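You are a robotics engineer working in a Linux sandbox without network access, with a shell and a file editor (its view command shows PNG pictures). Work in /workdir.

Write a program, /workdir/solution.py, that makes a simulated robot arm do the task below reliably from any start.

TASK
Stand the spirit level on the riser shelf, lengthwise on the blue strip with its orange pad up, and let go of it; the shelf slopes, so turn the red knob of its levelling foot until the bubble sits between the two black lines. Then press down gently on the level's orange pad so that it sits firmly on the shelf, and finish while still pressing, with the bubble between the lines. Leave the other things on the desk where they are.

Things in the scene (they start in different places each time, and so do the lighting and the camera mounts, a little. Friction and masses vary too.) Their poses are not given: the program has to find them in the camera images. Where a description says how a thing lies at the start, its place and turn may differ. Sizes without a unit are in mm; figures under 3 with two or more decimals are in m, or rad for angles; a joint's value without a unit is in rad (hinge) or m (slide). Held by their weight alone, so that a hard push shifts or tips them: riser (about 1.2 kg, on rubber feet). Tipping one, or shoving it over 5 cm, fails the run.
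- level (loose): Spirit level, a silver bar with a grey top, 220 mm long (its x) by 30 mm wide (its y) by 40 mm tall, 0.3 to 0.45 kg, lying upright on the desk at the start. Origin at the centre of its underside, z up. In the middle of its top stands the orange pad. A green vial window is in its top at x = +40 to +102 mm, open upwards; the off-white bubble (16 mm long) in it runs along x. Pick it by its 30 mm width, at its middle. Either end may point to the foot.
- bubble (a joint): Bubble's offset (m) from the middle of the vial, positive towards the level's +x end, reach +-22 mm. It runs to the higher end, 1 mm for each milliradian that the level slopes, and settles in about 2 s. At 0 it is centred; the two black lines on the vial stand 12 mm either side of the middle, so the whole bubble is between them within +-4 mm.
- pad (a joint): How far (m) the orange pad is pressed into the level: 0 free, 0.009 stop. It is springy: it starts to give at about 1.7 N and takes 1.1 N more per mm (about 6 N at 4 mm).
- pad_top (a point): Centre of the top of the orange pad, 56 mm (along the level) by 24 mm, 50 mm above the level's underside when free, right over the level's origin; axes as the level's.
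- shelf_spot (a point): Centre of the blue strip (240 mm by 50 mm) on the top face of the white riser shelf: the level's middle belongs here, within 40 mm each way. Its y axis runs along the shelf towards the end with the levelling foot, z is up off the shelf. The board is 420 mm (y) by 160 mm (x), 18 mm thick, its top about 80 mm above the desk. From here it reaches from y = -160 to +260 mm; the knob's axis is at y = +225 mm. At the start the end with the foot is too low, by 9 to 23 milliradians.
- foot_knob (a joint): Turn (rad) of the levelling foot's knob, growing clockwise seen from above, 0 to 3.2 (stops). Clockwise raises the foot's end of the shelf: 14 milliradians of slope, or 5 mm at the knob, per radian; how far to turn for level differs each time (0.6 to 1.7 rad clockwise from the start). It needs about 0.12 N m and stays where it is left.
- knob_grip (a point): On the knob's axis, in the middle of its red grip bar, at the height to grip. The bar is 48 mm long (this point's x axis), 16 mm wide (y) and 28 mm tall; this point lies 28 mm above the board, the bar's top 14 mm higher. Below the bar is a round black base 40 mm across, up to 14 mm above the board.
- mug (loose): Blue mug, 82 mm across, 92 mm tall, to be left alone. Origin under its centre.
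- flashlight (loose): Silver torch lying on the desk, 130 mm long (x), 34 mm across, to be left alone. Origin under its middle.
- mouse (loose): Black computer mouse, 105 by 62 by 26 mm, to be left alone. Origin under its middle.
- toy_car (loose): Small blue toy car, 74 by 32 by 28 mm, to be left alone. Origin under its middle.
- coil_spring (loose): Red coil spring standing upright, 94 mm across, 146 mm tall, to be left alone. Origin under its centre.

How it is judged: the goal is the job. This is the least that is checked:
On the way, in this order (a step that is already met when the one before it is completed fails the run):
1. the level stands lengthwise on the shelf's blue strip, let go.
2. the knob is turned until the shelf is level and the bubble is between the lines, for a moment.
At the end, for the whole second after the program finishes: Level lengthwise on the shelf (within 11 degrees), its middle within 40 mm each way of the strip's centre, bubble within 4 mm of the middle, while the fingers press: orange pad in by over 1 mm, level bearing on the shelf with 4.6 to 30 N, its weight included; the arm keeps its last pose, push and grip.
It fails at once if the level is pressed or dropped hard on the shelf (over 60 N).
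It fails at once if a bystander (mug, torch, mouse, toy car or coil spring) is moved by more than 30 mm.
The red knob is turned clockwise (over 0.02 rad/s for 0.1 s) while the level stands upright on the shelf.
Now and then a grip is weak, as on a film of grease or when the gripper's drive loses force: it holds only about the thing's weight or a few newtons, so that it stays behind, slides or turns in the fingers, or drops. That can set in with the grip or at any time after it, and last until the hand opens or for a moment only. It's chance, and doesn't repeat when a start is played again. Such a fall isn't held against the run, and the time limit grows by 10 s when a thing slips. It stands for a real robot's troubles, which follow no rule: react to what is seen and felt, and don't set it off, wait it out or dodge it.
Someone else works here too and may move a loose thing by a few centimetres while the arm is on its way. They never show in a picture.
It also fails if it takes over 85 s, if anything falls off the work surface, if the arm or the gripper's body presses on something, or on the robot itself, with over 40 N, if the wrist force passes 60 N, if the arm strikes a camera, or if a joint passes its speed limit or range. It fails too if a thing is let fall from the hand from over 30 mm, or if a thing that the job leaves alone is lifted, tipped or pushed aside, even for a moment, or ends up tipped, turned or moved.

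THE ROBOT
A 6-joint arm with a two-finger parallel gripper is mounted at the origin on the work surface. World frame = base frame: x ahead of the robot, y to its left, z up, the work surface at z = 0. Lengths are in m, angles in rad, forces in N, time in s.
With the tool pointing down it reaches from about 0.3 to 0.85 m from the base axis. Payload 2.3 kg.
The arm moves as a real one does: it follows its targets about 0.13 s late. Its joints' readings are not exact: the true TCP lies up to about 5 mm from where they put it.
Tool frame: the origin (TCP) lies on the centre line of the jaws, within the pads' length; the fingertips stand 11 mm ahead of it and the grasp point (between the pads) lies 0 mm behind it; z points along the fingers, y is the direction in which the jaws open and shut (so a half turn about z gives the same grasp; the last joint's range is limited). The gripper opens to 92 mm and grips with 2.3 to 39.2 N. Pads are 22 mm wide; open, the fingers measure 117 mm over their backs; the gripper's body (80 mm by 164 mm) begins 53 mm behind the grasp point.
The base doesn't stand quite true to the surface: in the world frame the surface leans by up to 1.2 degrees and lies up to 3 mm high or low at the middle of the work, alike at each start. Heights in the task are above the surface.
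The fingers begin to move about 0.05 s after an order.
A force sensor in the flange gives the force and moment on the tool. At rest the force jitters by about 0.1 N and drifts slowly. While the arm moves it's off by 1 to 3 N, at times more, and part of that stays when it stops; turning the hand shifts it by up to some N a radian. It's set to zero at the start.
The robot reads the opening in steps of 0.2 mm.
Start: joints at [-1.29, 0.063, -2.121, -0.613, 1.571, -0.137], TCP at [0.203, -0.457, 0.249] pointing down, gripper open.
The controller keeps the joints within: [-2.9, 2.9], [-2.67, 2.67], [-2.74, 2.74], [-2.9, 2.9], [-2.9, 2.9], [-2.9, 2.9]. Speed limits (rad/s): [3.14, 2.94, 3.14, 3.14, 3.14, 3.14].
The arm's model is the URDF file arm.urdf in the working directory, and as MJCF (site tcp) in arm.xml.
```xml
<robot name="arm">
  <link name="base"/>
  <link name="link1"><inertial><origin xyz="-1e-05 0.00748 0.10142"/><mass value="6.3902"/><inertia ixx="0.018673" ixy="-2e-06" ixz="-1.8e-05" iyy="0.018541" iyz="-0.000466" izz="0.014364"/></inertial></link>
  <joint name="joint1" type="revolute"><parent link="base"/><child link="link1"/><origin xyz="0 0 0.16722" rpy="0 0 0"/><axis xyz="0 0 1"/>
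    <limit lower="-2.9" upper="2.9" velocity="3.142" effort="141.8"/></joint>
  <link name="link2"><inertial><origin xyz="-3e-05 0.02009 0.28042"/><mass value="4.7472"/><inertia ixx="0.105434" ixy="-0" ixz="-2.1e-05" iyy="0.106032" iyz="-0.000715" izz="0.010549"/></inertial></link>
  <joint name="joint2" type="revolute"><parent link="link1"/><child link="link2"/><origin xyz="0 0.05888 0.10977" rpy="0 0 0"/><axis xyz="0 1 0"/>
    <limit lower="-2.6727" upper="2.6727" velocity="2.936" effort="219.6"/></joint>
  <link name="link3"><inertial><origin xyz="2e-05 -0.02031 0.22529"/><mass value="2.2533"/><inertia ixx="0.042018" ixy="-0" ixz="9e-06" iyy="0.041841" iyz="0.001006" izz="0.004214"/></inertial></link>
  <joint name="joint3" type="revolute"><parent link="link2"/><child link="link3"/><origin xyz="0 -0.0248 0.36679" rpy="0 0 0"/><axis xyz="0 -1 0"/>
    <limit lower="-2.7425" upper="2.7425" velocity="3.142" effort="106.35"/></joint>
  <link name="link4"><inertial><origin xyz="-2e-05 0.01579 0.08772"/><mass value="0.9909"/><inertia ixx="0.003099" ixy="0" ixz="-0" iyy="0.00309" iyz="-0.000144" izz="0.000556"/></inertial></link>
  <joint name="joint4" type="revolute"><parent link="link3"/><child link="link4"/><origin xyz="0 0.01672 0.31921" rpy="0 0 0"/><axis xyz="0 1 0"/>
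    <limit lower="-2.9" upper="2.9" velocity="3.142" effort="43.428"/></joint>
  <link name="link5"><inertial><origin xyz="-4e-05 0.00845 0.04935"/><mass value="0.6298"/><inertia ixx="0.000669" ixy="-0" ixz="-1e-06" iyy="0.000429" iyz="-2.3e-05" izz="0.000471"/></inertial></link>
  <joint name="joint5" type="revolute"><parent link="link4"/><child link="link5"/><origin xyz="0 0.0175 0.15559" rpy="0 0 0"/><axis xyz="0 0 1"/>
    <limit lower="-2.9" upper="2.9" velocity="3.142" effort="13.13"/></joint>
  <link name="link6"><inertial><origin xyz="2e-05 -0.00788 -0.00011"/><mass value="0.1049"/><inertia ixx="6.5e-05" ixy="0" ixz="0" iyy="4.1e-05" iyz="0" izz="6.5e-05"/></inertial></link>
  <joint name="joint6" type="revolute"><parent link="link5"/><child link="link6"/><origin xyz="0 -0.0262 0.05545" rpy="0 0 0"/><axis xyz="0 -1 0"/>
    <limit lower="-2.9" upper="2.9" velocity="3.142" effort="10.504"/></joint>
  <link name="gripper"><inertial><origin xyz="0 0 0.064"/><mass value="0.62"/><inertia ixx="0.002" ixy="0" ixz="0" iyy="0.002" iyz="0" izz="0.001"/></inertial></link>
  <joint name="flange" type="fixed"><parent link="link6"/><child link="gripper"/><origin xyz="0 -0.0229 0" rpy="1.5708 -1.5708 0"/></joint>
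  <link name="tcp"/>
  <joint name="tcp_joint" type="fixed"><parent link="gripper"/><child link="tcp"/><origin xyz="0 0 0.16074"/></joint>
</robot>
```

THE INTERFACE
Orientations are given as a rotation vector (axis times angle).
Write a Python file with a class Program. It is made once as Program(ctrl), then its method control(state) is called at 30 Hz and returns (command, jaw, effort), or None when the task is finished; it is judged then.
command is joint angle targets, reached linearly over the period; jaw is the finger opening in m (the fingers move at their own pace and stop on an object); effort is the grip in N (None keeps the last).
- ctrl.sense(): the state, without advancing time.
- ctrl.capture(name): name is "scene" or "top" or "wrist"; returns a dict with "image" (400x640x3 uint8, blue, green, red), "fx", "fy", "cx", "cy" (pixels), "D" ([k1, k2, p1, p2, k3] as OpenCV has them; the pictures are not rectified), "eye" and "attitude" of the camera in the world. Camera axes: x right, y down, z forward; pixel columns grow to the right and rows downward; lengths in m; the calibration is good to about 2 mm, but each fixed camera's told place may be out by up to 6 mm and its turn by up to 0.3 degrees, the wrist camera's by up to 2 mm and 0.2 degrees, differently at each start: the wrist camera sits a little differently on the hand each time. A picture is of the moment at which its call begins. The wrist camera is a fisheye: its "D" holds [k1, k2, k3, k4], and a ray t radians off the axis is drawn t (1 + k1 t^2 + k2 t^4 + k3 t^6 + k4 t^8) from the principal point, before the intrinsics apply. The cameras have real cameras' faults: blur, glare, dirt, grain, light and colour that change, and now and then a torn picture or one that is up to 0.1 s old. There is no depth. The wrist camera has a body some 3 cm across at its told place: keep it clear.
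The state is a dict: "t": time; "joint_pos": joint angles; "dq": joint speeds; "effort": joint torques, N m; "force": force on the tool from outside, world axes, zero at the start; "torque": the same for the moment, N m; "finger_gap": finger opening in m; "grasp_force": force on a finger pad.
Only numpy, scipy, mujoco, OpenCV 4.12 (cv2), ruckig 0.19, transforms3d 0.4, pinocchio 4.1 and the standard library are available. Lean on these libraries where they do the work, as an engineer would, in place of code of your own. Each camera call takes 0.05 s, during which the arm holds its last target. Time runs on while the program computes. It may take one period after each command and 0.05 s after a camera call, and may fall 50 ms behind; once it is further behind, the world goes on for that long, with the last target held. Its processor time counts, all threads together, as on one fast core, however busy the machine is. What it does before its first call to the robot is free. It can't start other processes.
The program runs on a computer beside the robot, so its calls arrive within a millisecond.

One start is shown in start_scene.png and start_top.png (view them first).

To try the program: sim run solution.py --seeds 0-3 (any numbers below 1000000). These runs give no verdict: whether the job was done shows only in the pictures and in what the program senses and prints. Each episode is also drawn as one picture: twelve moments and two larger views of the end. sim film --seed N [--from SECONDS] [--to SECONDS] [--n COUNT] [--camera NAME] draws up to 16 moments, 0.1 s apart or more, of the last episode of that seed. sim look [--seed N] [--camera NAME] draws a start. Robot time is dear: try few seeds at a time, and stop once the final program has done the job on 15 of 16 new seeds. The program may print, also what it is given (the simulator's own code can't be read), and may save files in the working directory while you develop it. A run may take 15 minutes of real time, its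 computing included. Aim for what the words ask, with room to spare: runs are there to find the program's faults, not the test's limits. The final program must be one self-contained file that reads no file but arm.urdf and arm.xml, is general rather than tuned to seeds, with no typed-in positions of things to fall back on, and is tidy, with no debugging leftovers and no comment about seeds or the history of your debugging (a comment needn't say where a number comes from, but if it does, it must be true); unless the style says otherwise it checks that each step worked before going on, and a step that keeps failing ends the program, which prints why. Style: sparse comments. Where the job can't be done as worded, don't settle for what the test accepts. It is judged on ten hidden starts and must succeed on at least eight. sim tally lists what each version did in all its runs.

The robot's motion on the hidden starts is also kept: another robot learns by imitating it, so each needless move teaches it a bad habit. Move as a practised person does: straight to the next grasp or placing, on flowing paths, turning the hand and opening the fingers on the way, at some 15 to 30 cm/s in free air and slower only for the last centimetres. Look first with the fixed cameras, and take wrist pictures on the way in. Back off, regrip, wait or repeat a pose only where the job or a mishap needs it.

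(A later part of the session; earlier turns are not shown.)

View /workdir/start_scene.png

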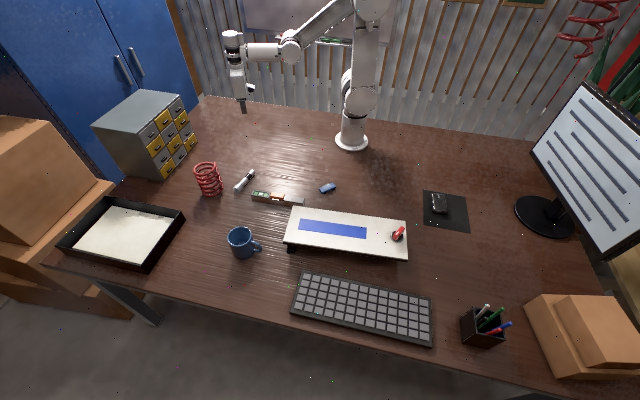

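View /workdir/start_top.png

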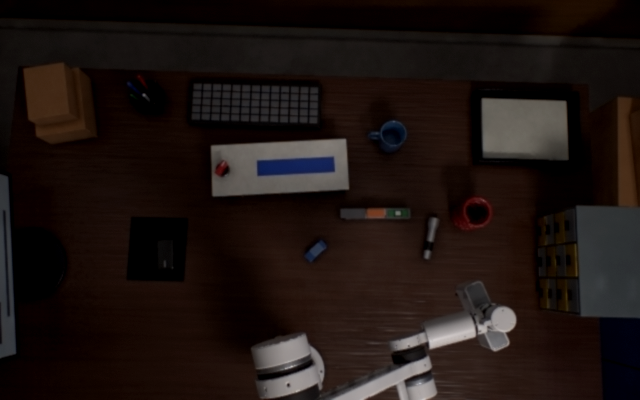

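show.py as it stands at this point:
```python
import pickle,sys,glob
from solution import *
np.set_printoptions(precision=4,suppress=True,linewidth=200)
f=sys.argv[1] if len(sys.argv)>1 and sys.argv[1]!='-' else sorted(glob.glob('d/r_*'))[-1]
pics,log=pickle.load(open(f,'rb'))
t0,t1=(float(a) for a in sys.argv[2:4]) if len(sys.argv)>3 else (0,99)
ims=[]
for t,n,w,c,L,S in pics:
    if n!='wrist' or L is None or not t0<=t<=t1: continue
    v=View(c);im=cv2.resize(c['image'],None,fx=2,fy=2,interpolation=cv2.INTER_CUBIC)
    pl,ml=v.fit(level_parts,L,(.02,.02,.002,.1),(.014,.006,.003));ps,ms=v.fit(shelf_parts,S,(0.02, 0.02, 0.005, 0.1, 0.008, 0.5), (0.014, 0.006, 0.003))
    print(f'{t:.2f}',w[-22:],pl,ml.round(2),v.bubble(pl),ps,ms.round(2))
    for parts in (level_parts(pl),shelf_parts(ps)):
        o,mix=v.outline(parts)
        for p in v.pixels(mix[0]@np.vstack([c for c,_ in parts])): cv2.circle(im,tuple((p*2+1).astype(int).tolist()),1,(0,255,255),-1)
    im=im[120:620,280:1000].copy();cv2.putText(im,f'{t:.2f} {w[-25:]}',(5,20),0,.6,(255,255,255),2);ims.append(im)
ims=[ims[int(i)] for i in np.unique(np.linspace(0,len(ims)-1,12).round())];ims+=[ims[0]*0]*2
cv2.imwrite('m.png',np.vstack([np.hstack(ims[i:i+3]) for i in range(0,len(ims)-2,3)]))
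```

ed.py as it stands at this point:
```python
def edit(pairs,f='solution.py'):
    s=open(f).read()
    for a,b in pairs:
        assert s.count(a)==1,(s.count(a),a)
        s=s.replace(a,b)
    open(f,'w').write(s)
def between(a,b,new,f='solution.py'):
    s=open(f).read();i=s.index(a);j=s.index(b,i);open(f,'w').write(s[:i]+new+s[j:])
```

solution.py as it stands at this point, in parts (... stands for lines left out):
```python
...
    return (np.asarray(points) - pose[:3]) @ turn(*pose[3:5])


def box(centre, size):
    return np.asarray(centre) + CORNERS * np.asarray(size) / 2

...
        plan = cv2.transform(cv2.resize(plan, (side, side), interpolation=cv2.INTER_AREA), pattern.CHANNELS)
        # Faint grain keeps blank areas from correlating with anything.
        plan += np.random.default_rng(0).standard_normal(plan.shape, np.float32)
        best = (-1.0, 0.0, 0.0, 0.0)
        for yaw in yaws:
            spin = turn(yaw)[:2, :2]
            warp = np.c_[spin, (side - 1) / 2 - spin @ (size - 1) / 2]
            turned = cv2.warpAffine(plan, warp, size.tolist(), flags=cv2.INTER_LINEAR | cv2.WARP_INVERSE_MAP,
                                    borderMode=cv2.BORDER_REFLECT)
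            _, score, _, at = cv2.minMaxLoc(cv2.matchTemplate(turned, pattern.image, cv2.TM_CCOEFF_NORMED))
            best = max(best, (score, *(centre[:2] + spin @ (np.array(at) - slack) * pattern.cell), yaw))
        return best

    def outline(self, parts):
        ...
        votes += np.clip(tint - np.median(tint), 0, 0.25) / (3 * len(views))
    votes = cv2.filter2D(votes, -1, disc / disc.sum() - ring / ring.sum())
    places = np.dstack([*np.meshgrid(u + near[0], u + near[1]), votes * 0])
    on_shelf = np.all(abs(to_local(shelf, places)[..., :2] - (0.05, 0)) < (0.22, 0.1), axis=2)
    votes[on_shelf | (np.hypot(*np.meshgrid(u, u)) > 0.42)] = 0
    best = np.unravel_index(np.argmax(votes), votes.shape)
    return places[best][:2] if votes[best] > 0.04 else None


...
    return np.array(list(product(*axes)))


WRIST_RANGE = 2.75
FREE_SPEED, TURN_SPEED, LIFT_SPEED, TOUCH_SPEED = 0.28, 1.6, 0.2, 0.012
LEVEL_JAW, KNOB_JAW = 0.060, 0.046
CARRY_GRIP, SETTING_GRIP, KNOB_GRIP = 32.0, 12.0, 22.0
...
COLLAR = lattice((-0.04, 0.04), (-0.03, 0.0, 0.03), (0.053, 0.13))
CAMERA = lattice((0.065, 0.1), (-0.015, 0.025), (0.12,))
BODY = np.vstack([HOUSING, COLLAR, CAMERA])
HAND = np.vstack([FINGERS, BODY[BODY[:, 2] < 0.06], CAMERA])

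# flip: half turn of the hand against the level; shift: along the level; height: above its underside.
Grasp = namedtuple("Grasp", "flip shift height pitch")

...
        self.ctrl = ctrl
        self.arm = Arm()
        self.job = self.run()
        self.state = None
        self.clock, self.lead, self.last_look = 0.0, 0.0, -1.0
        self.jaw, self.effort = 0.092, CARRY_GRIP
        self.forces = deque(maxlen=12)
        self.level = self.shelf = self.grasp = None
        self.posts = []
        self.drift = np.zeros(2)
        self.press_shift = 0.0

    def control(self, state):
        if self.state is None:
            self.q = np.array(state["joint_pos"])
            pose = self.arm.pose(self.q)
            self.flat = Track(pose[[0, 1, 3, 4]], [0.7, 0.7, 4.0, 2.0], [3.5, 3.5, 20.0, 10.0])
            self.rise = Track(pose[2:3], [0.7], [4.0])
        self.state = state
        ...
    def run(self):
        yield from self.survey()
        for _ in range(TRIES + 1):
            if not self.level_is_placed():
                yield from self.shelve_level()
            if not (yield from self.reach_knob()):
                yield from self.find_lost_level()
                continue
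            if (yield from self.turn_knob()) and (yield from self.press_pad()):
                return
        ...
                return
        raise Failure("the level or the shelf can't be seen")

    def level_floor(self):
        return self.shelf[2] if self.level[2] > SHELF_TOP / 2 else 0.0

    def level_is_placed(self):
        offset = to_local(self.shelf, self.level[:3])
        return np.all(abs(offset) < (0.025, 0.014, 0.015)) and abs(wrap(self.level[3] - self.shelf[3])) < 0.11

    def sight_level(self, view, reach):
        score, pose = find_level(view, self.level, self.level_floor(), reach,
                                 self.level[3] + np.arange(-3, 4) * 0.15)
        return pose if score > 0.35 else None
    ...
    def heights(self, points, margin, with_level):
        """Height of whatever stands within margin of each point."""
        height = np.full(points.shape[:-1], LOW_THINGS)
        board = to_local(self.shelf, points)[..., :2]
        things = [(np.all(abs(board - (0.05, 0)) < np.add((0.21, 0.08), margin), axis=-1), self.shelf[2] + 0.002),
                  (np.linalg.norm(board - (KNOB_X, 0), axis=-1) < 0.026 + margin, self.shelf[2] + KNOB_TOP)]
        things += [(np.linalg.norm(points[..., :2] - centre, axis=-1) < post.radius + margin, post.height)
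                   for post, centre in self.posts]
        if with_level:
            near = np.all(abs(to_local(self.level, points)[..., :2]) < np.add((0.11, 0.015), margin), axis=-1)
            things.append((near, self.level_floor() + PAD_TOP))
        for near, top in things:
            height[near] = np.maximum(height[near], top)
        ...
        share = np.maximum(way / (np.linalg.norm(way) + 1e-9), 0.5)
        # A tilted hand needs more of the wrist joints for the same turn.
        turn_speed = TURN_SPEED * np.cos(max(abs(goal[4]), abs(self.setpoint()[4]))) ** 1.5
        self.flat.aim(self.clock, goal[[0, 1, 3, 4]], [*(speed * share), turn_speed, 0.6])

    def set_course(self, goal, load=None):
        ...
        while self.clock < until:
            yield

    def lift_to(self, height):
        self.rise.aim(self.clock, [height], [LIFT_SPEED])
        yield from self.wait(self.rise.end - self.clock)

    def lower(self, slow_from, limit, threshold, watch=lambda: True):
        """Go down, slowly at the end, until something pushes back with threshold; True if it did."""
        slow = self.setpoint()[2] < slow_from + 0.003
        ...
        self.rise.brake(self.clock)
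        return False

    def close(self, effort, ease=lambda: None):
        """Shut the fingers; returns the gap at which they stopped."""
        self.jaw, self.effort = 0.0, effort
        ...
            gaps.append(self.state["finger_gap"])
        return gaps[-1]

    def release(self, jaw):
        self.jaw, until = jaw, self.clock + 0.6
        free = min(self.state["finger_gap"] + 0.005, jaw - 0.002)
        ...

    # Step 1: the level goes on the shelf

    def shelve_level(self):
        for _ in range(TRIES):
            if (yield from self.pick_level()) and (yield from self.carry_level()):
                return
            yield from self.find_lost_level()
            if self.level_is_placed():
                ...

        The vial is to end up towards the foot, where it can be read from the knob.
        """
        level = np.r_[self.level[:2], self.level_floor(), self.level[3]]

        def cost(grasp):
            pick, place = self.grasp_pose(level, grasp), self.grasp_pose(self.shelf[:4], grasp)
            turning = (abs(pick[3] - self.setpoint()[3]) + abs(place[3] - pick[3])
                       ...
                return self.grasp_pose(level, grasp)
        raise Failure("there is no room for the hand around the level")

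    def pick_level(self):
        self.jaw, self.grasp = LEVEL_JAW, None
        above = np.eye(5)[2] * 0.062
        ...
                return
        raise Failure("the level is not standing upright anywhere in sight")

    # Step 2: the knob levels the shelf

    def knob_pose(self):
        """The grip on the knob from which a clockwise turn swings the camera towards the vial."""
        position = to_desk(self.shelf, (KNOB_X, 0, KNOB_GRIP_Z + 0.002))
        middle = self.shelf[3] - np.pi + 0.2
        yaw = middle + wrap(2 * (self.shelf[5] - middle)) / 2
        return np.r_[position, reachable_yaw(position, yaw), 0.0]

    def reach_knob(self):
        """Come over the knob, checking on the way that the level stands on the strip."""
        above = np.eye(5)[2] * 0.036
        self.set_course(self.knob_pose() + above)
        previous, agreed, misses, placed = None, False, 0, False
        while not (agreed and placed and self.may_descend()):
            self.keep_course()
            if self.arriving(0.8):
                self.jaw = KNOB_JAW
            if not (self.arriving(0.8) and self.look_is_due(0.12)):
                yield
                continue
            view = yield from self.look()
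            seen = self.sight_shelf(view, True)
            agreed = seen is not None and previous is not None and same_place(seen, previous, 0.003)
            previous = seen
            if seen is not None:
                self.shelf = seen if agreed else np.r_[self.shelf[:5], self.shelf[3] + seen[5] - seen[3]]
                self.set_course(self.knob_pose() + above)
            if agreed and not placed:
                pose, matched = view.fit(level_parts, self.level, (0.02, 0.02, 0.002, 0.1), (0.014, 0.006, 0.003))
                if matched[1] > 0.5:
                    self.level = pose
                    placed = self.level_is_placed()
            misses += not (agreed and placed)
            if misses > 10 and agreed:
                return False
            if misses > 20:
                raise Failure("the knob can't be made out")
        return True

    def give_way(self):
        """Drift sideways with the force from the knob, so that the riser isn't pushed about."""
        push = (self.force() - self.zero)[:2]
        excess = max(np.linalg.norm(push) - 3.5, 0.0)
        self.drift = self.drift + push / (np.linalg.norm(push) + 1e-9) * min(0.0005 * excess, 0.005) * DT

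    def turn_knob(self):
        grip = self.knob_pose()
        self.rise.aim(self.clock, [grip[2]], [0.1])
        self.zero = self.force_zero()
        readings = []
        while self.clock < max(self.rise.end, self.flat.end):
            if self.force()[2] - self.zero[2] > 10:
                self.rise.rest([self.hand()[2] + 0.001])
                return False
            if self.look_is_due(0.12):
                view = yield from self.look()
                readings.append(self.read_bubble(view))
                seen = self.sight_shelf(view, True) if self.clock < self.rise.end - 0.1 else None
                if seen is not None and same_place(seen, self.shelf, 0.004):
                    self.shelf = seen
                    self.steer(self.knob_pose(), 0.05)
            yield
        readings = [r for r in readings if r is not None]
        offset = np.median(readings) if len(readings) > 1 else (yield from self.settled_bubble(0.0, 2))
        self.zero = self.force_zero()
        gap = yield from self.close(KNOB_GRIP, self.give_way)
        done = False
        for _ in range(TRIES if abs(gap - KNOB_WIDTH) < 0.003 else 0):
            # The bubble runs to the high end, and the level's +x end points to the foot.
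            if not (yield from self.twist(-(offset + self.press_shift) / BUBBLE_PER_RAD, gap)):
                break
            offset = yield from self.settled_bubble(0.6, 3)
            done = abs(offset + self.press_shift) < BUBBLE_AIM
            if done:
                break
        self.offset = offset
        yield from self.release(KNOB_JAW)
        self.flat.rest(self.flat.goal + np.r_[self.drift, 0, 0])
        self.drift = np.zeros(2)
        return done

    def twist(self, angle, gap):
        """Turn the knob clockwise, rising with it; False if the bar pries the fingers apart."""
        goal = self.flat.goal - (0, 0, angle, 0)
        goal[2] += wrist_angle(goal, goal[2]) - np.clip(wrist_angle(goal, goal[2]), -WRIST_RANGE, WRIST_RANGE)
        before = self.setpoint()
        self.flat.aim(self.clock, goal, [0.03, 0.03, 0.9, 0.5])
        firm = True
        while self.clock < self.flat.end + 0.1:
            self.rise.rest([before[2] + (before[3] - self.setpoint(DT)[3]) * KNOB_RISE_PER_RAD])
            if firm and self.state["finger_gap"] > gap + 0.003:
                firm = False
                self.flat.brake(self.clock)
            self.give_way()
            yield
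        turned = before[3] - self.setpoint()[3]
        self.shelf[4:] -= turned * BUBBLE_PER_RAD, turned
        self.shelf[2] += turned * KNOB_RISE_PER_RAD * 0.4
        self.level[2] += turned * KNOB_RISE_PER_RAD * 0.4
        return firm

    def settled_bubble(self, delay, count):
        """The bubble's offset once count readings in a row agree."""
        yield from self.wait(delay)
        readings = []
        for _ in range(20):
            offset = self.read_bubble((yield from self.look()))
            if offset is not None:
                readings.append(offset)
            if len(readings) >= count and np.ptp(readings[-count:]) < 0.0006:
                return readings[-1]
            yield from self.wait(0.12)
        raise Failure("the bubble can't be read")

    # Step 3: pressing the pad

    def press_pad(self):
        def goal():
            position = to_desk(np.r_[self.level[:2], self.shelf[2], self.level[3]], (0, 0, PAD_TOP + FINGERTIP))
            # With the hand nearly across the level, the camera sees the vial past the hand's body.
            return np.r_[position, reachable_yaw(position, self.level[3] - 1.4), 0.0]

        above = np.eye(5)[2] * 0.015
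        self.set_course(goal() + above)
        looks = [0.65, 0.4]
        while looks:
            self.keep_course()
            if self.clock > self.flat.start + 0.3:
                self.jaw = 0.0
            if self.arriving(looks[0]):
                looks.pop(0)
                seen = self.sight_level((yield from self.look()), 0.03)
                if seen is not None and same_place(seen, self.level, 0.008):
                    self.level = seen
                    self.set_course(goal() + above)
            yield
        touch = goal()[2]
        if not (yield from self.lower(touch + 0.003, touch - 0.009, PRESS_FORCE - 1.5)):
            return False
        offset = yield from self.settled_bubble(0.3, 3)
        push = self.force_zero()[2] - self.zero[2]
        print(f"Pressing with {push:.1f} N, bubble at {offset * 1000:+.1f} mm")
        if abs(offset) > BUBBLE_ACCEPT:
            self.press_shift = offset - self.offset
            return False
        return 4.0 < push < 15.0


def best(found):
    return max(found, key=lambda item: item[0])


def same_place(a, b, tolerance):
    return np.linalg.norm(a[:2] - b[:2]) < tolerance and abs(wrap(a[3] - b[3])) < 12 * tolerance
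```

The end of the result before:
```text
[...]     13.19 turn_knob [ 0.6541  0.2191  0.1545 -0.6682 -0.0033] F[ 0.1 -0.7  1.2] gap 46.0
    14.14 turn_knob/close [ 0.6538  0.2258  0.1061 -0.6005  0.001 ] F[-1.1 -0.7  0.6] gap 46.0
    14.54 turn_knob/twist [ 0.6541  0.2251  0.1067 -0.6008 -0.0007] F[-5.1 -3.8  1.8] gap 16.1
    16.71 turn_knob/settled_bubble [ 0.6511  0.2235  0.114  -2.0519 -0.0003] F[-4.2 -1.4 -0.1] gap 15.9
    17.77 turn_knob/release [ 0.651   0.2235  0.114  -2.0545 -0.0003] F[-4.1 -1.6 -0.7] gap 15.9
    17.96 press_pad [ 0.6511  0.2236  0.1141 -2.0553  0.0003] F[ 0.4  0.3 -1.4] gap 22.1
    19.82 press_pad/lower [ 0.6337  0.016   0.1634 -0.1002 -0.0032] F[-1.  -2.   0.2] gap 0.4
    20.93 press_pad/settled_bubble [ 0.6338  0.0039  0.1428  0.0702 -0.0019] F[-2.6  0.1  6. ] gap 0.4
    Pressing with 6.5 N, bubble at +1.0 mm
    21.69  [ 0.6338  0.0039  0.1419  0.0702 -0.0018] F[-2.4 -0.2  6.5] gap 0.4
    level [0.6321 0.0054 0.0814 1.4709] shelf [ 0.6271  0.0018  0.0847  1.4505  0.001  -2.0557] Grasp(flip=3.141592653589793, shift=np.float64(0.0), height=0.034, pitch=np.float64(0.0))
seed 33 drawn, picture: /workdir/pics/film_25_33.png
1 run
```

```bash
cd /workdir; sim film --seed 31 --from 4.9 --to 6.5 --n 16 --camera top; python show.py d/r_1799223622.132497.pkl 6 9 >/dev/null
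```

View /workdir/pics/film_26_31.png

```text
picture: /workdir/pics/part_0_31.png
```

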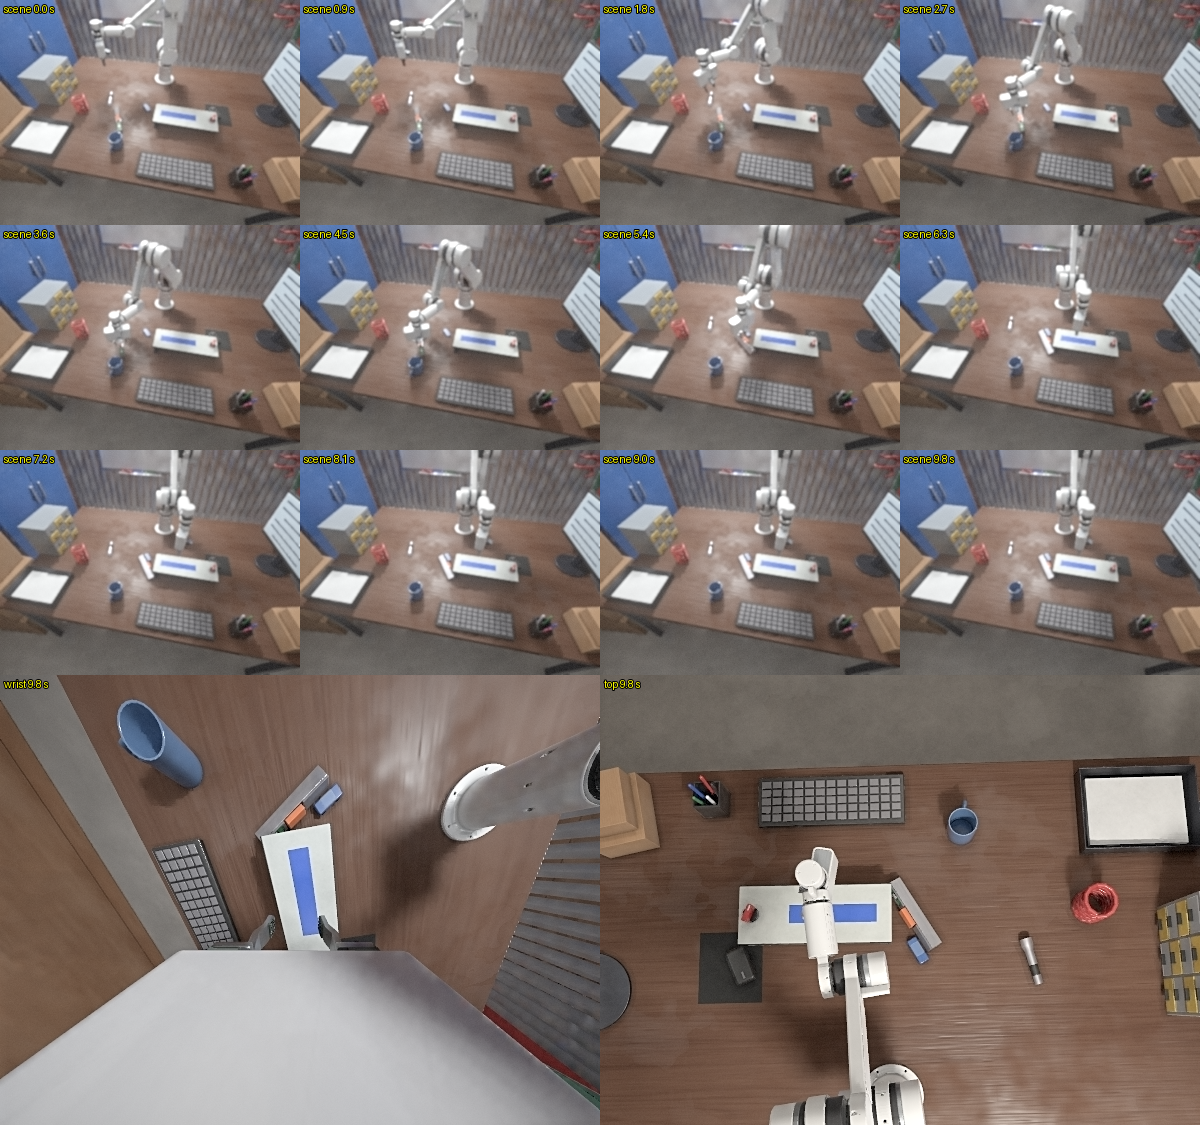

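```bash
cd /workdir; python - <<'E'
from ed import *
between("    # Step 2: the knob","def best(found)",'''    # Step 2: the knob levels the shelf

    def knob_pose(self):
        """The grip from which a clockwise turn swings the camera towards the vial, if the wrist allows."""
        position = to_desk(self.shelf, (KNOB_X, 0, KNOB_GRIP_Z + 0.002))
        middle = self.shelf[3] - np.pi + 0.3
        yaw = reachable_yaw(position, middle + wrap(2 * (self.shelf[5] - middle)) / 2)
        if abs(wrist_angle(position, yaw)) > WRIST_RANGE:
            yaw = reachable_yaw(position, yaw + np.pi)
        return np.r_[position, yaw, 0.0]

    def reach_knob(self):
        """Come over the knob, checking on the way that the level stands on the strip."""
        above = UP * 0.036
        self.set_course(self.knob_pose() + above)
        previous, agreed, misses, placed = None, False, 0, self.bubble is not None
        while not (agreed and placed and self.may_descend()):
            self.keep_course()
            if self.arriving(0.8):
                self.jaw = KNOB_JAW
            if not (self.arriving(0.8) and self.look_is_due(0.12)):
                yield
                continue
            view = yield from self.look()
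            seen = self.sight_shelf(view, need_knob=True)
            agreed = same_place(seen, previous, 0.003)
            previous = seen
            if agreed:
                self.shelf = seen
                self.set_course(self.knob_pose() + above)
            if agreed and not placed:
                pose, matched = view.fit(level_parts, self.level, (0.02, 0.02, 0.002, 0.1), (0.014, 0.006, 0.003))
                if matched[1] > 0.45:
                    self.level = pose
                    placed = self.level_is_placed()
            misses += not (agreed and placed)
            if misses > 10 and agreed:
                return False
            if misses > 20:
                raise Failure("the knob can't be made out")
        return True

    def grip_knob(self):
        """Go down on the knob, reading the bubble on the way, and close on its bar."""
        self.rise.aim(self.clock, [self.knob_pose()[2]], [0.1])
        zero, readings = self.force_zero(), []
        while self.clock < max(self.rise.end, self.flat.end):
            if self.bumped(zero):
                return False
            if self.look_is_due(0.12):
                view = yield from self.look()
                readings.append(self.read_bubble(view))
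                seen = self.sight_shelf(view, need_knob=True) if self.clock < self.rise.end - 0.15 else None
                if same_place(seen, self.shelf, 0.004):
                    self.shelf = seen
                    self.steer(self.knob_pose(), 0.05)
            yield
        readings = [offset for offset in readings if offset is not None]
        if readings:
            self.bubble = np.median(readings)
        elif self.bubble is None:
            self.bubble = -self.shelf[4]
        self.zero = self.force_zero()
        return (yield from self.close(KNOB_GRIP, KNOB_WIDTH, self.give_way))

    def give_way(self):
        """Drift sideways with the force from the knob, so that the riser isn't pushed about."""
        push = (self.force() - self.zero)[:2]
        size = np.linalg.norm(push)
        if size > 3.5:
            self.drift += push / size * min(0.0005 * (size - 3.5), 0.005) * DT

    def turn_knob(self):
        levelled = False
        if (yield from self.grip_knob()):
            for _ in range(TRIES):
                # The level's vial end points to the foot, so a clockwise turn raises the reading.
                if not (yield from self.twist(-self.bubble / BUBBLE_PER_RAD)):
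                    break
                # A vial that can't be read from here is still checked from above the pad.
                yield from self.watch_bubble(0.5)
                levelled = abs(self.bubble) < BUBBLE_AIM
                if levelled:
                    break
        yield from self.release(KNOB_JAW)
        self.flat.rest(self.setpoint()[FLAT] + np.r_[self.drift, 0, 0])
        self.drift = np.zeros(2)
        return levelled

    def twist(self, angle):
        """Turn the knob clockwise, rising with it; False if it needs a new grip."""
        before = self.setpoint()
        possible = np.clip(angle, -WRIST_LIMIT - self.q[5], WRIST_LIMIT - self.q[5])
        self.flat.aim(self.clock, self.flat.goal - (0, 0, possible, 0), [0.03, 0.03, 1.0, 0.5])
        firm = True
        while self.clock < self.flat.end + 0.1:
            self.rise.rest([before[2] + (before[3] - self.setpoint(DT)[3]) * KNOB_RISE_PER_RAD])
            if firm and abs(self.state["finger_gap"] - KNOB_WIDTH) > 0.004:
                firm = False
                self.flat.brake(self.clock)
            self.give_way()
            yield
        turned = before[3] - self.setpoint()[3]
        self.bubble += turned * BUBBLE_PER_RAD
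        self.shelf[4:] -= turned * BUBBLE_PER_RAD, turned
        for pose in (self.shelf, self.level):
            pose[2] += turned * (KNOB_RISE_PER_RAD - KNOB_X * BUBBLE_PER_RAD)
        return firm and abs(angle - possible) * BUBBLE_PER_RAD < BUBBLE_AIM

    def watch_bubble(self, delay):
        """Read the bubble until it rests; False if it can't be read."""
        yield from self.wait(delay)
        readings = []
        for attempt in range(14):
            offset = self.read_bubble((yield from self.look()))
            if offset is not None:
                readings.append(offset)
            if len(readings) >= 3 and np.ptp(readings[-3:]) < 0.0008:
                break
            if attempt >= 4 and not readings:
                return False
            yield from self.wait(0.1)
        self.bubble = np.median(readings[-3:])
        return True

    # Step 3: pressing the pad

    def pad_pose(self):
        position = to_desk(self.standing_level(), (0, 0, PAD_TOP + FINGERTIP))
        # With the hand nearly across the level, the camera sees the vial past the hand's body.
        return np.r_[position, reachable_yaw(position, self.level[3] - 1.4), 0.0]

    def press_pad(self):
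        above = UP * 0.015
        self.set_course(self.pad_pose() + above)
        previous, agreed, misses = self.level, False, 0
        while not ((agreed or misses > 4) and self.may_descend()):
            self.keep_course()
            if self.clock > self.flat.start + 0.3:
                self.jaw = 0.0
            if self.arriving(0.6) and self.look_is_due():
                seen = self.sight_level((yield from self.look()), 0.05)
                agreed = same_place(seen, previous, 0.008)
                previous = previous if seen is None else seen
                misses += not agreed
                if agreed:
                    self.level = seen
                    self.set_course(self.pad_pose() + above)
            yield
        if not self.level_is_placed(slack=1.4):
            return False

        touch = self.pad_pose()[2]
        # The arm's lag carries the pad about 1.5 N further in.
        if not (yield from self.lower(touch + 0.004, touch - 0.009, PRESS_FORCE - 1.5)):
            return False
        if not (yield from self.watch_bubble(0.3)):
            raise Failure("pressing the pad, but the bubble can't be read")
        push = self.force_zero()[2] - self.zero[2]
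        print(f"Pressing with {push:.1f} N, bubble at {self.bubble * 1000:+.1f} mm")
        return abs(self.bubble) < BUBBLE_ACCEPT and 4.0 < push < 15.0


''')
between("    def close(self","    def release",'''    def bumped(self, zero):
        """Stop a descent that has met something."""
        if self.force()[2] - zero[2] < 10:
            return False
        self.rise.rest([self.hand()[2] + 0.001])
        return True

    def grip_is_weak(self):
        return self.state["grasp_force"] < 0.4 * self.effort

    def close(self, effort, width, meanwhile=lambda: None):
        """Shut the fingers; True if they grip something of that width firmly."""
        self.jaw, self.effort = 0.0, effort
        gaps, until = [], self.clock + 1.5
        while self.clock < until and (len(gaps) < 7 or np.ptp(gaps[-3:]) > 0.0003):
            meanwhile()
            yield
            gaps.append(self.state["finger_gap"])
        return abs(gaps[-1] - width) < 0.003 and not self.grip_is_weak()

''')
between("    def pick_level(self)","    # Step 2",'''    def reach_level(self):
        """Come over the level, following it if it is moved on the way."""
        self.jaw, self.grasp = LEVEL_JAW, None
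        above = UP * 0.062
        self.set_course(self.choose_grasp() + above)
        camera, previous, agreed, misses = "scene", None, False, 0
        while not (agreed and self.may_descend()):
            self.keep_course()
            if not (self.arriving(1.1) and self.look_is_due()):
                yield
                continue
            camera = "wrist" if self.arriving(0.6) else camera
            seen = self.sight_level((yield from self.look(camera)), 0.06)
            # A late wrist picture misplaces the level, so it takes two that agree to go down.
            agreed = camera == "wrist" and same_place(seen, previous, 0.005)
            previous = seen
            misses += not agreed
            if misses > 12:
                return False
            if agreed or (seen is not None and not same_place(seen, self.level, 0.012)):
                self.level = seen
                self.set_course(self.choose_grasp() + above)
        return True

    def grip_level(self):
        height = self.standing_level()[2] + self.grasp.height
        self.rise.aim(self.clock, [height], [0.12])
        zero = self.force_zero()
        while self.clock < max(self.rise.end, self.flat.end):
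            if self.bumped(zero):
                return False
            if self.hand()[2] > height + 0.045 and self.look_is_due():
                seen = self.sight_level((yield from self.look()), 0.05)
                if same_place(seen, self.level, 0.012):
                    self.level = seen
                    self.steer(self.grasp_pose(self.standing_level(), self.grasp), 0.05)
                elif seen is not None:
                    return False
            yield
        for _ in range(2):
            if (yield from self.close(CARRY_GRIP, LEVEL_WIDTH)):
                return True
            yield from self.release(LEVEL_JAW)
        return False

    def holds_level(self):
        return self.state["finger_gap"] > 0.015

    def carry_level(self):
        """Carry the level to the strip and let it go there; False if it slips away."""
        pick, place = self.setpoint(), self.grasp_pose(self.shelf[:4], self.grasp)
        load = to_local(pick, to_desk(self.standing_level(), LEVEL_UNDERSIDE))
        sag, looks = 0.0, [0.8, 0.5]

        def head_for_strip():
            self.set_course(place + UP * (0.025 + sag), load - (0, 0, sag))

        head_for_strip()
        while looks or not self.may_descend():
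            self.keep_course()
            slid = self.state["finger_gap"] < LEVEL_WIDTH - 0.003
            if (slid or self.grip_is_weak()) and same_place(self.setpoint(), pick, 0.012):
                self.steer(pick)
                yield from self.set_down(pick[2] + 0.005, pick[2] - 0.003)
                return False
            if not self.holds_level():
                self.flat.brake(self.clock)
                return False
            if slid and not sag:
                # The level has slid down and hangs by its narrower pad.
                sag = 0.022
                head_for_strip()
            if looks and self.arriving(looks[0]):
                looks.pop(0)
                seen = self.sight_shelf((yield from self.look()), need_knob=False)
                if same_place(seen, self.shelf, 0.012):
                    self.shelf[[0, 1, 3, 5]] = seen[[0, 1, 3, 5]]
                    place = self.grasp_pose(self.shelf[:4], self.grasp)
                    head_for_strip()
            yield
        landed = yield from self.set_down(place[2] + sag + 0.007, place[2] - 0.008)
        self.level = self.shelf[:4].copy()
        return landed

    def set_down(self, slow_from, limit):
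        """Lower the level until it is borne, then let go; False if it slipped out first."""
        # A light grip lets the level settle flat and limits the force under it.
        self.effort = SETTING_GRIP + 400 * abs(self.grasp.shift)
        landed = yield from self.lower(slow_from, limit, 3.5, self.holds_level)
        if not landed and self.holds_level() and self.setpoint()[2] > SHELF_TOP and not self.grip_is_weak():
            raise Failure("the level did not meet the shelf")
        yield from self.wait(0.1 * landed)
        yield from self.release(LEVEL_JAW)
        return landed

    def find_lost_level(self):
        """Open the hand and look for the level: close by first, then from higher up with all cameras."""
        self.jaw, self.bubble = LEVEL_JAW, None
        if np.linalg.norm(self.flat.goal[:2] - self.level[:2]) < 0.06:
            yield from self.lift_to(self.standing_level()[2] + 0.09)
            seen = self.sight_level((yield from self.look()), 0.06)
            if seen is not None:
                self.level = seen
                return
        yield from self.lift_to(0.25)
        yield from self.wait(max(self.flat.end - self.clock, 0.2))
        for camera in ("wrist", "scene", "top") * 2:
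            view = yield from self.look(camera)
            found = [find_level(view, self.setpoint(), 0.0, 0.35, ALL_YAWS)]
            score, pose = find_level(view, self.shelf, self.shelf[2], 0.2, ALL_YAWS)
            if over_board(self.shelf, pose[:3], 0.0):
                found.append((score, pose))
            if best(found)[0] > 0.45:
                self.level = best(found)[1]
                return
        raise Failure("the level is not standing upright anywhere in sight")

    def lift_to(self, height):
        self.rise.aim(self.clock, [max(height, self.rise.goal[0])], [LIFT_SPEED])
        yield from self.wait(self.rise.end - self.clock)

'''.replace('''
    def lift_to(self, height):
        self.rise.aim(self.clock, [max(height, self.rise.goal[0])], [LIFT_SPEED])
        yield from self.wait(self.rise.end - self.clock)
''',''))
s=open('solution.py').read()
i=s.index("\n\ndef best(found)");s=s[:i];open('solution.py','w').write(s)
edit([("""def box(centre""","""def same_place(a, b, tolerance):
    return (a is not None and b is not None and np.linalg.norm(a[:2] - b[:2]) < tolerance
            and abs(wrap(a[3] - b[3])) < 12 * tolerance)


def best(found):
    return max(found, key=lambda item: item[0])


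def over_board(shelf, points, margin):
    return np.all(abs(to_local(shelf, points)[..., :2] - (0.05, 0)) < np.add((0.21, 0.08), margin), axis=-1)


def box(centre"""),
("""    on_shelf = np.all(abs(to_local(shelf, places)[..., :2] - (0.05, 0)) < (0.22, 0.1), axis=2)
    votes[on_shelf |""","""    votes[over_board(shelf, places, 0.015) |"""),
("""    best = np.unravel_index(np.argmax(votes), votes.shape)
    return places[best][:2] if votes[best] > 0.04 else None""","""    peak = np.unravel_index(np.argmax(votes), votes.shape)
    return places[peak][:2] if votes[peak] > 0.04 else None"""),
("        best = (-1.0, 0.0, 0.0, 0.0)\n","        found = []\n"),
("""            best = max(best, (score, *(centre[:2] + spin @ (np.array(at) - slack) * pattern.cell), yaw))
        return best""","""            found.append((score, *(centre[:2] + spin @ (np.array(at) - slack) * pattern.cell), yaw))
        return best(found)"""),
("""        board = to_local(self.shelf, points)[..., :2]
        things = [(np.all(abs(board - (0.05, 0)) < np.add((0.21, 0.08), margin), axis=-1), self.shelf[2] + 0.002),
                  (np.linalg.norm(board - (KNOB_X, 0), axis=-1) < 0.026 + margin, self.shelf[2] + KNOB_TOP)]
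""","""        from_knob = np.linalg.norm(to_local(self.shelf, points)[..., :2] - (KNOB_X, 0), axis=-1)
        things = [(over_board(self.shelf, points, margin), self.shelf[2] + 0.002),
                  (from_knob < 0.026 + margin, self.shelf[2] + KNOB_TOP)]
"""),
("self.level_floor() + PAD_TOP","self.standing_level()[2] + PAD_TOP"),
("""    def level_floor(self):
        return self.shelf[2] if self.level[2] > SHELF_TOP / 2 else 0.0

    def level_is_placed(self):
        offset = to_local(self.shelf, self.level[:3])
        return np.all(abs(offset) < (0.025, 0.014, 0.015)) and abs(wrap(self.level[3] - self.shelf[3])) < 0.11
""","""    def standing_level(self):
        \"\"\"The level's pose at the height of the surface that it stands on.\"\"\"
        return np.r_[self.level[:2], self.shelf[2] if self.level[2] > SHELF_TOP / 2 else 0.0, self.level[3]]

    def level_is_placed(self, slack=1.0):
        offset = np.r_[to_local(self.shelf, self.level[:3]), wrap(self.level[3] - self.shelf[3])]
        return np.all(abs(offset) < slack * np.array([0.022, 0.014, 0.015, 0.11]))
"""),
("find_level(view, self.level, self.level_floor(), reach,","find_level(view, self.level, self.standing_level()[2], reach,"),
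("level = np.r_[self.level[:2], self.level_floor(), self.level[3]]\n\n        def cost","level = self.standing_level()\n\n        def cost"),
("""            if (yield from self.pick_level()) and (yield from self.carry_level()):
""","""            if ((yield from self.reach_level()) and (yield from self.grip_level())
                    and (yield from self.carry_level())):
"""),
("""    def shelve_level(self):
""","""    def shelve_level(self):
        self.bubble = None
"""),
("        self.rise.aim(self.clock, [height], [LIFT_SPEED])\n        yield from self.wait","        self.rise.aim(self.clock, [max(height, self.setpoint(0.15)[2])], [LIFT_SPEED])\n        yield from self.wait"),
("WRIST_RANGE = 2.75\n","FLAT, UP = [0, 1, 3, 4], np.eye(5)[2]\nWRIST_RANGE, WRIST_LIMIT = 2.75, 2.86\n"),
("Track(pose[[0, 1, 3, 4]]","Track(pose[FLAT]"),("goal[[0, 1, 3, 4]]","goal[FLAT]"),
("HAND = np.vstack([FINGERS, BODY[BODY[:, 2] < 0.06], CAMERA])\n","HAND = np.vstack([FINGERS, BODY[BODY[:, 2] < 0.06], CAMERA])\nLEVEL_UNDERSIDE = lattice(np.linspace(-0.11, 0.11, 9), (-0.015, 0.015), (0.0,))\n"),
("""        self.state = None
        self.clock""","""        self.state = self.q = self.flat = self.rise = self.course = self.hover = None
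        self.clock"""),
("""        self.level = self.shelf = self.grasp = None
        self.posts = []
        self.drift = np.zeros(2)
        self.press_shift = 0.0
""","""        self.zero, self.drift = np.zeros(3), np.zeros(2)
        self.level = self.shelf = self.grasp = self.bubble = None
        self.posts = []
"""),
("""            if not self.level_is_placed():
                yield from self.shelve_level()
            if not (yield from self.reach_knob()):
                yield from self.find_lost_level()
                continue
            if (yield""","""            if not self.level_is_placed():
                yield from self.shelve_level()
            if not (yield from self.reach_knob()):
                yield from self.find_lost_level()
            elif (yield"""),
])
E
sed -n '/^class Failure/,/# Step 1/p' solution.py; python -c "import solution"
```

```text
class Failure(Exception):
    pass


class Track:
    """Jerk-limited setpoint for a group of axes that can be re-aimed while it moves."""

    def __init__(self, position, acceleration, jerk):
        self.planner = ruckig.Ruckig(len(position))
        self.request = ruckig.InputParameter(len(position))
        self.request.max_acceleration, self.request.max_jerk = acceleration, jerk
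        self.request.synchronization = ruckig.Synchronization.Phase
        self.rest(position)

    def rest(self, position):
        self.goal, self.path, self.start, self.end = np.array(position, float), None, 0.0, 0.0

    def at(self, t):
        if self.path is None:
            return self.goal, 0 * self.goal, 0 * self.goal
        return tuple(map(np.array, self.path.at_time(max(t - self.start, 0.0))))

    def aim(self, t, goal, speed, end_speed=0.0):
        r = self.request
        r.current_position, r.current_velocity, r.current_acceleration = (v.tolist() for v in self.at(t))
        r.target_position, r.max_velocity = list(goal), list(speed)
        r.target_velocity = [end_speed] * len(goal)
        self.path = ruckig.Trajectory(len(goal))
        self.planner.calculate(r, self.path)
        self.goal, self.start, self.end = np.array(goal, float), t, t + self.path.duration

    def delay(self, seconds):
        self.start += seconds
        self.end += seconds

    def brake(self, t):
        position, velocity, _ = self.at(t)
        stopping = abs(velocity) / self.request.max_acceleration / 2 + 0.15
        self.aim(t, position + velocity * stopping, abs(velocity) + 0.01)


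class Arm:
    """Kinematics in the desk frame."""
    DOWN = np.diag([1.0, -1.0, -1.0])

    def __init__(self):
        self.model = mujoco.MjModel.from_xml_path("arm.xml")
        self.data = mujoco.MjData(self.model)

    def tool(self, q):
        self.data.qpos[:] = q
        mujoco.mj_kinematics(self.model, self.data)
        return self.data.site_xpos[0].copy(), self.data.site_xmat[0].reshape(3, 3).copy()

    def pose(self, q):
        position, axes = self.tool(q)
        axes = DESK_AXES.T @ axes
        return np.r_[DESK_AXES.T @ (position - DESK_ORIGIN), np.arctan2(axes[1, 0], axes[0, 0]),
                     -np.arcsin(axes[2, 0])]

    def solve(self, pose, q):
        position, axes = DESK_AXES @ pose[:3] + DESK_ORIGIN, DESK_AXES @ turn(*pose[3:]) @ self.DOWN
        jacobian = np.zeros((6, 6))
        for _ in range(3):
            p, m = self.tool(q)
            mujoco.mj_comPos(self.model, self.data)
            mujoco.mj_jacSite(self.model, self.data, jacobian[:3], jacobian[3:], 0)
            error = np.r_[position - p, Rotation.from_matrix(axes @ m.T).as_rotvec()]
            q = q + np.linalg.solve(jacobian.T @ jacobian + 1e-5 * np.eye(6), jacobian.T @ error)
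        return np.clip(q, *self.model.jnt_range.T)


def wrist_angle(xy, yaw):
    """Roughly the last joint's angle for a hand pointing down."""
    return np.arctan2(xy[1], xy[0]) - 0.068 / np.hypot(*xy[:2]) - yaw


def reachable_yaw(xy, yaw):
    return yaw + 2 * np.pi * np.round(wrist_angle(xy, yaw) / (2 * np.pi))


def lattice(*axes):
    return np.array(list(product(*axes)))


FLAT, UP = [0, 1, 3, 4], np.eye(5)[2]
WRIST_RANGE, WRIST_LIMIT = 2.75, 2.86
FREE_SPEED, TURN_SPEED, LIFT_SPEED, TOUCH_SPEED = 0.28, 1.6, 0.2, 0.012
LEVEL_JAW, KNOB_JAW = 0.060, 0.046
CARRY_GRIP, SETTING_GRIP, KNOB_GRIP = 32.0, 12.0, 22.0
PRESS_FORCE = 6.5
BUBBLE_AIM, BUBBLE_ACCEPT = 0.0018, 0.0028
LOW_THINGS = 0.036
TRIES = 4

FINGERS = lattice((-0.011, 0.011), (-0.042, 0.0, 0.042), (-FINGERTIP,))
HOUSING = lattice((-0.028, 0.0, 0.028), np.linspace(-0.082, 0.082, 9), (0.053, 0.09, 0.13))
COLLAR = lattice((-0.04, 0.04), (-0.03, 0.0, 0.03), (0.053, 0.13))
CAMERA = lattice((0.065, 0.1), (-0.015, 0.025), (0.12,))
BODY = np.vstack([HOUSING, COLLAR, CAMERA])
HAND = np.vstack([FINGERS, BODY[BODY[:, 2] < 0.06], CAMERA])
LEVEL_UNDERSIDE = lattice(np.linspace(-0.11, 0.11, 9), (-0.015, 0.015), (0.0,))

# flip: half turn of the hand against the level; shift: along the level; height: above its underside.
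Grasp = namedtuple("Grasp", "flip shift height pitch")


class Program:
    def __init__(self, ctrl):
        self.ctrl = ctrl
        self.arm = Arm()
        self.job = self.run()
        self.state = self.q = self.flat = self.rise = self.course = self.hover = None
        self.clock, self.lead, self.last_look = 0.0, 0.0, -1.0
        self.jaw, self.effort = 0.092, CARRY_GRIP
        self.forces = deque(maxlen=12)
        self.zero, self.drift = np.zeros(3), np.zeros(2)
        self.level = self.shelf = self.grasp = self.bubble = None
        self.posts = []

    def control(self, state):
        if self.state is None:
            self.q = np.array(state["joint_pos"])
            pose = self.arm.pose(self.q)
            self.flat = Track(pose[FLAT], [0.7, 0.7, 4.0, 2.0], [3.5, 3.5, 20.0, 10.0])
            self.rise = Track(pose[2:3], [0.7], [4.0])
        self.state = state
        self.forces.append(np.array(state["force"]))
        try:
            next(self.job)
        except StopIteration:
            return None
        except Failure as reason:
            print(f"Stopped: {reason}")
            return None
        self.clock += DT
        self.q = self.arm.solve(self.setpoint(self.lead) + np.r_[self.drift, 0, 0, 0], self.q)
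        return self.q, self.jaw, self.effort

    def run(self):
        yield from self.survey()
        for _ in range(TRIES + 1):
            if not self.level_is_placed():
                yield from self.shelve_level()
            if not (yield from self.reach_knob()):
                yield from self.find_lost_level()
            elif (yield from self.turn_knob()) and (yield from self.press_pad()):
                return
        raise Failure("the shelf could not be levelled and the pad pressed")

    # Sensing

    def setpoint(self, ahead=0.0):
        x, y, yaw, pitch = self.flat.at(self.clock + ahead)[0]
        return np.array([x, y, self.rise.at(self.clock + ahead)[0][0], yaw, pitch])

    def hand(self):
        return self.arm.pose(self.state["joint_pos"])

    def force(self):
        return np.mean(list(self.forces)[-2:], axis=0)

    def force_zero(self):
        return np.median(self.forces, axis=0)

    def look(self, camera="wrist"):
        # The arm holds its target during the shot, so that target is set half a shot ahead.
        self.lead = SHOT_TIME / 2
        yield
        self.lead = 0.0
        view = View(self.ctrl.capture(camera))
        self.clock += SHOT_TIME
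        self.last_look = self.clock
        return view

    def look_is_due(self, interval=0.17):
        return self.clock - self.last_look > interval

    def survey(self):
        levels, shelves = [], []
        for _ in range(3):
            views = [(yield from self.look("top")), (yield from self.look("scene"))]
            for view in views + [(yield from self.look())]:
                if not levels or best(levels)[0] < 0.6:
                    levels.append(find_level(view, WORK_CENTRE, 0.0, WORK_REACH, ALL_YAWS))
                if not shelves or best(shelves)[0] < 0.6:
                    shelves.append(find_shelf(view))
            if min(best(levels)[0], best(shelves)[0]) > 0.35:
                self.level, self.shelf = best(levels)[1], best(shelves)[1]
                fits = [pose for quality, pose in (fit_distant_shelf(view, self.shelf) for view in views)
                        if quality > 0.5 and same_place(pose, self.shelf, 0.025)]
                self.shelf = np.mean(fits or [self.shelf], axis=0)
                found = [(post, find_post(views, post, self.level, self.shelf)) for post in (SPRING, MUG)]
                self.posts = [(post, centre) for post, centre in found if centre is not None]
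                return
        raise Failure("the level or the shelf can't be seen")

    def standing_level(self):
        """The level's pose at the height of the surface that it stands on."""
        return np.r_[self.level[:2], self.shelf[2] if self.level[2] > SHELF_TOP / 2 else 0.0, self.level[3]]

    def level_is_placed(self, slack=1.0):
        offset = np.r_[to_local(self.shelf, self.level[:3]), wrap(self.level[3] - self.shelf[3])]
        return np.all(abs(offset) < slack * np.array([0.022, 0.014, 0.015, 0.11]))

    def sight_level(self, view, reach):
        score, pose = find_level(view, self.level, self.standing_level()[2], reach,
                                 self.level[3] + np.arange(-3, 4) * 0.15)
        return pose if score > 0.35 else None

    def sight_shelf(self, view, need_knob):
        for spin in (0.0, -0.6, 0.6) if need_knob else (0.0,):
            pose, matched = view.fit(shelf_parts, self.shelf + np.eye(6)[5] * spin,
                                     (0.02, 0.02, 0.005, 0.1, 0.008, 0.5), (0.014, 0.006, 0.003))
            if matched[1] > 0.25 and matched[2] > 0.35:
                return pose
        if not need_knob and matched[:2].min() > 0.2:
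            return np.r_[pose[:5], self.shelf[5]]
        return None

    def read_bubble(self, view):
        pose, matched = view.fit(level_parts, self.level, (0.005, 0.005, 0.002, 0.03), (0.006, 0.003))
        if matched[1] < 0.45:
            return None
        self.level = pose
        return view.bubble(pose)

    # Moving

    def heights(self, points, margin, with_level):
        """Height of whatever stands within margin of each point."""
        height = np.full(points.shape[:-1], LOW_THINGS)
        from_knob = np.linalg.norm(to_local(self.shelf, points)[..., :2] - (KNOB_X, 0), axis=-1)
        things = [(over_board(self.shelf, points, margin), self.shelf[2] + 0.002),
                  (from_knob < 0.026 + margin, self.shelf[2] + KNOB_TOP)]
        things += [(np.linalg.norm(points[..., :2] - centre, axis=-1) < post.radius + margin, post.height)
                   for post, centre in self.posts]
        if with_level:
            near = np.all(abs(to_local(self.level, points)[..., :2]) < np.add((0.11, 0.015), margin), axis=-1)
            things.append((near, self.standing_level()[2] + PAD_TOP))
        for near, top in things:
            height[near] = np.maximum(height[near], top)
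        return height

    def steer(self, goal, speed=FREE_SPEED):
        """Aim the hand's position over the desk and its turn."""
        way = abs(goal[:2] - self.setpoint()[:2])
        share = np.maximum(way / (np.linalg.norm(way) + 1e-9), 0.5)
        # A tilted hand needs more of the wrist joints for the same turn.
        turn_speed = TURN_SPEED * np.cos(max(abs(goal[4]), abs(self.setpoint()[4]))) ** 1.5
        self.flat.aim(self.clock, goal[FLAT], [*(speed * share), turn_speed, 0.6])

    def set_course(self, goal, load=None):
        """Head for a pose, over what stands in the way; from rest, rise clear of it first."""
        resting = self.clock >= self.flat.end or self.clock <= self.flat.start
        self.steer(goal)
        times = np.linspace(self.clock, self.flat.end, 30)
        poses = [np.insert(self.flat.at(t)[0], 2, 0.0) for t in times]
        points = np.array([to_desk(pose, HAND if load is None else np.vstack([HAND, load])) for pose in poses])
        needed = np.max(self.heights(points, 0.02, load is None) - points[..., 2], axis=1)
        needed += 0.012 if load is None else 0.022
        self.hover = goal[2]
        if resting and needed.max() > self.setpoint()[2]:
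            self.rise.aim(self.clock, [max(needed.max(), self.hover)], [LIFT_SPEED])
            climb = np.linspace(self.clock, self.rise.end, 20)
            cleared = np.interp(needed - 0.008, [self.rise.at(t)[0][0] for t in climb], climb)
            moved = np.abs(points - points[0]).max(axis=(1, 2)) > 0.003
            wait = np.max((cleared - times)[moved], initial=0.0)
            self.flat.delay(wait)
            times = times + wait
        self.course = times, needed

    def keep_course(self):
        """Come down as the way ahead allows, to reach the hover height just after arriving."""
        times, needed = self.course
        height = np.max(needed[times >= self.clock - 0.1], initial=self.hover)
        if abs(height - self.rise.goal[0]) > 0.002:
            drop = self.setpoint()[2] - height
            pace = np.clip(drop / max(self.flat.end - self.clock, 0.1), 0.05, LIFT_SPEED)
            self.rise.aim(self.clock, [height], [pace if drop > 0 else LIFT_SPEED])

    def arriving(self, within):
        return self.clock > self.flat.end - within

    def may_descend(self):
        times, needed = self.course
        return self.arriving(0.4) and np.all(needed[times >= self.clock] < needed[-1] + 0.005)

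    def wait(self, seconds):
        until = self.clock + seconds
        while self.clock < until:
            yield

    def lift_to(self, height):
        self.rise.aim(self.clock, [max(height, self.setpoint(0.15)[2])], [LIFT_SPEED])
        yield from self.wait(self.rise.end - self.clock)

    def lower(self, slow_from, limit, threshold, watch=lambda: True):
        """Go down, slowly at the end, until something pushes back with threshold; True if it did."""
        slow = self.setpoint()[2] < slow_from + 0.003
        if slow:
            self.rise.aim(self.clock, [limit], [TOUCH_SPEED])
        else:
            self.rise.aim(self.clock, [slow_from], [0.14], -TOUCH_SPEED)
        self.zero = self.force_zero()
        while watch() and not (slow and self.clock > self.rise.end + 0.2):
            if not slow and self.clock >= self.rise.end:
                slow = True
                self.rise.aim(self.clock, [limit], [TOUCH_SPEED])
            push = self.force()[2] - self.zero[2]
            if push > (threshold if slow else threshold + 6):
                self.rise.rest([self.hand()[2] - 0.0012])
                return True
            if self.hand()[2] > slow_from + 0.001:
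                self.zero += 0.2 * (self.force() - self.zero)
            yield
        self.rise.brake(self.clock)
        return False

    def bumped(self, zero):
        """Stop a descent that has met something."""
        if self.force()[2] - zero[2] < 10:
            return False
        self.rise.rest([self.hand()[2] + 0.001])
        return True

    def grip_is_weak(self):
        return self.state["grasp_force"] < 0.4 * self.effort

    def close(self, effort, width, meanwhile=lambda: None):
        """Shut the fingers; True if they grip something of that width firmly."""
        self.jaw, self.effort = 0.0, effort
        gaps, until = [], self.clock + 1.5
        while self.clock < until and (len(gaps) < 7 or np.ptp(gaps[-3:]) > 0.0003):
            meanwhile()
            yield
            gaps.append(self.state["finger_gap"])
        return abs(gaps[-1] - width) < 0.003 and not self.grip_is_weak()

    def release(self, jaw):
        self.jaw, until = jaw, self.clock + 0.6
        free = min(self.state["finger_gap"] + 0.005, jaw - 0.002)
        while self.state["finger_gap"] < free and self.clock < until:
            yield

    # Step 1: the level goes on the shelf
```

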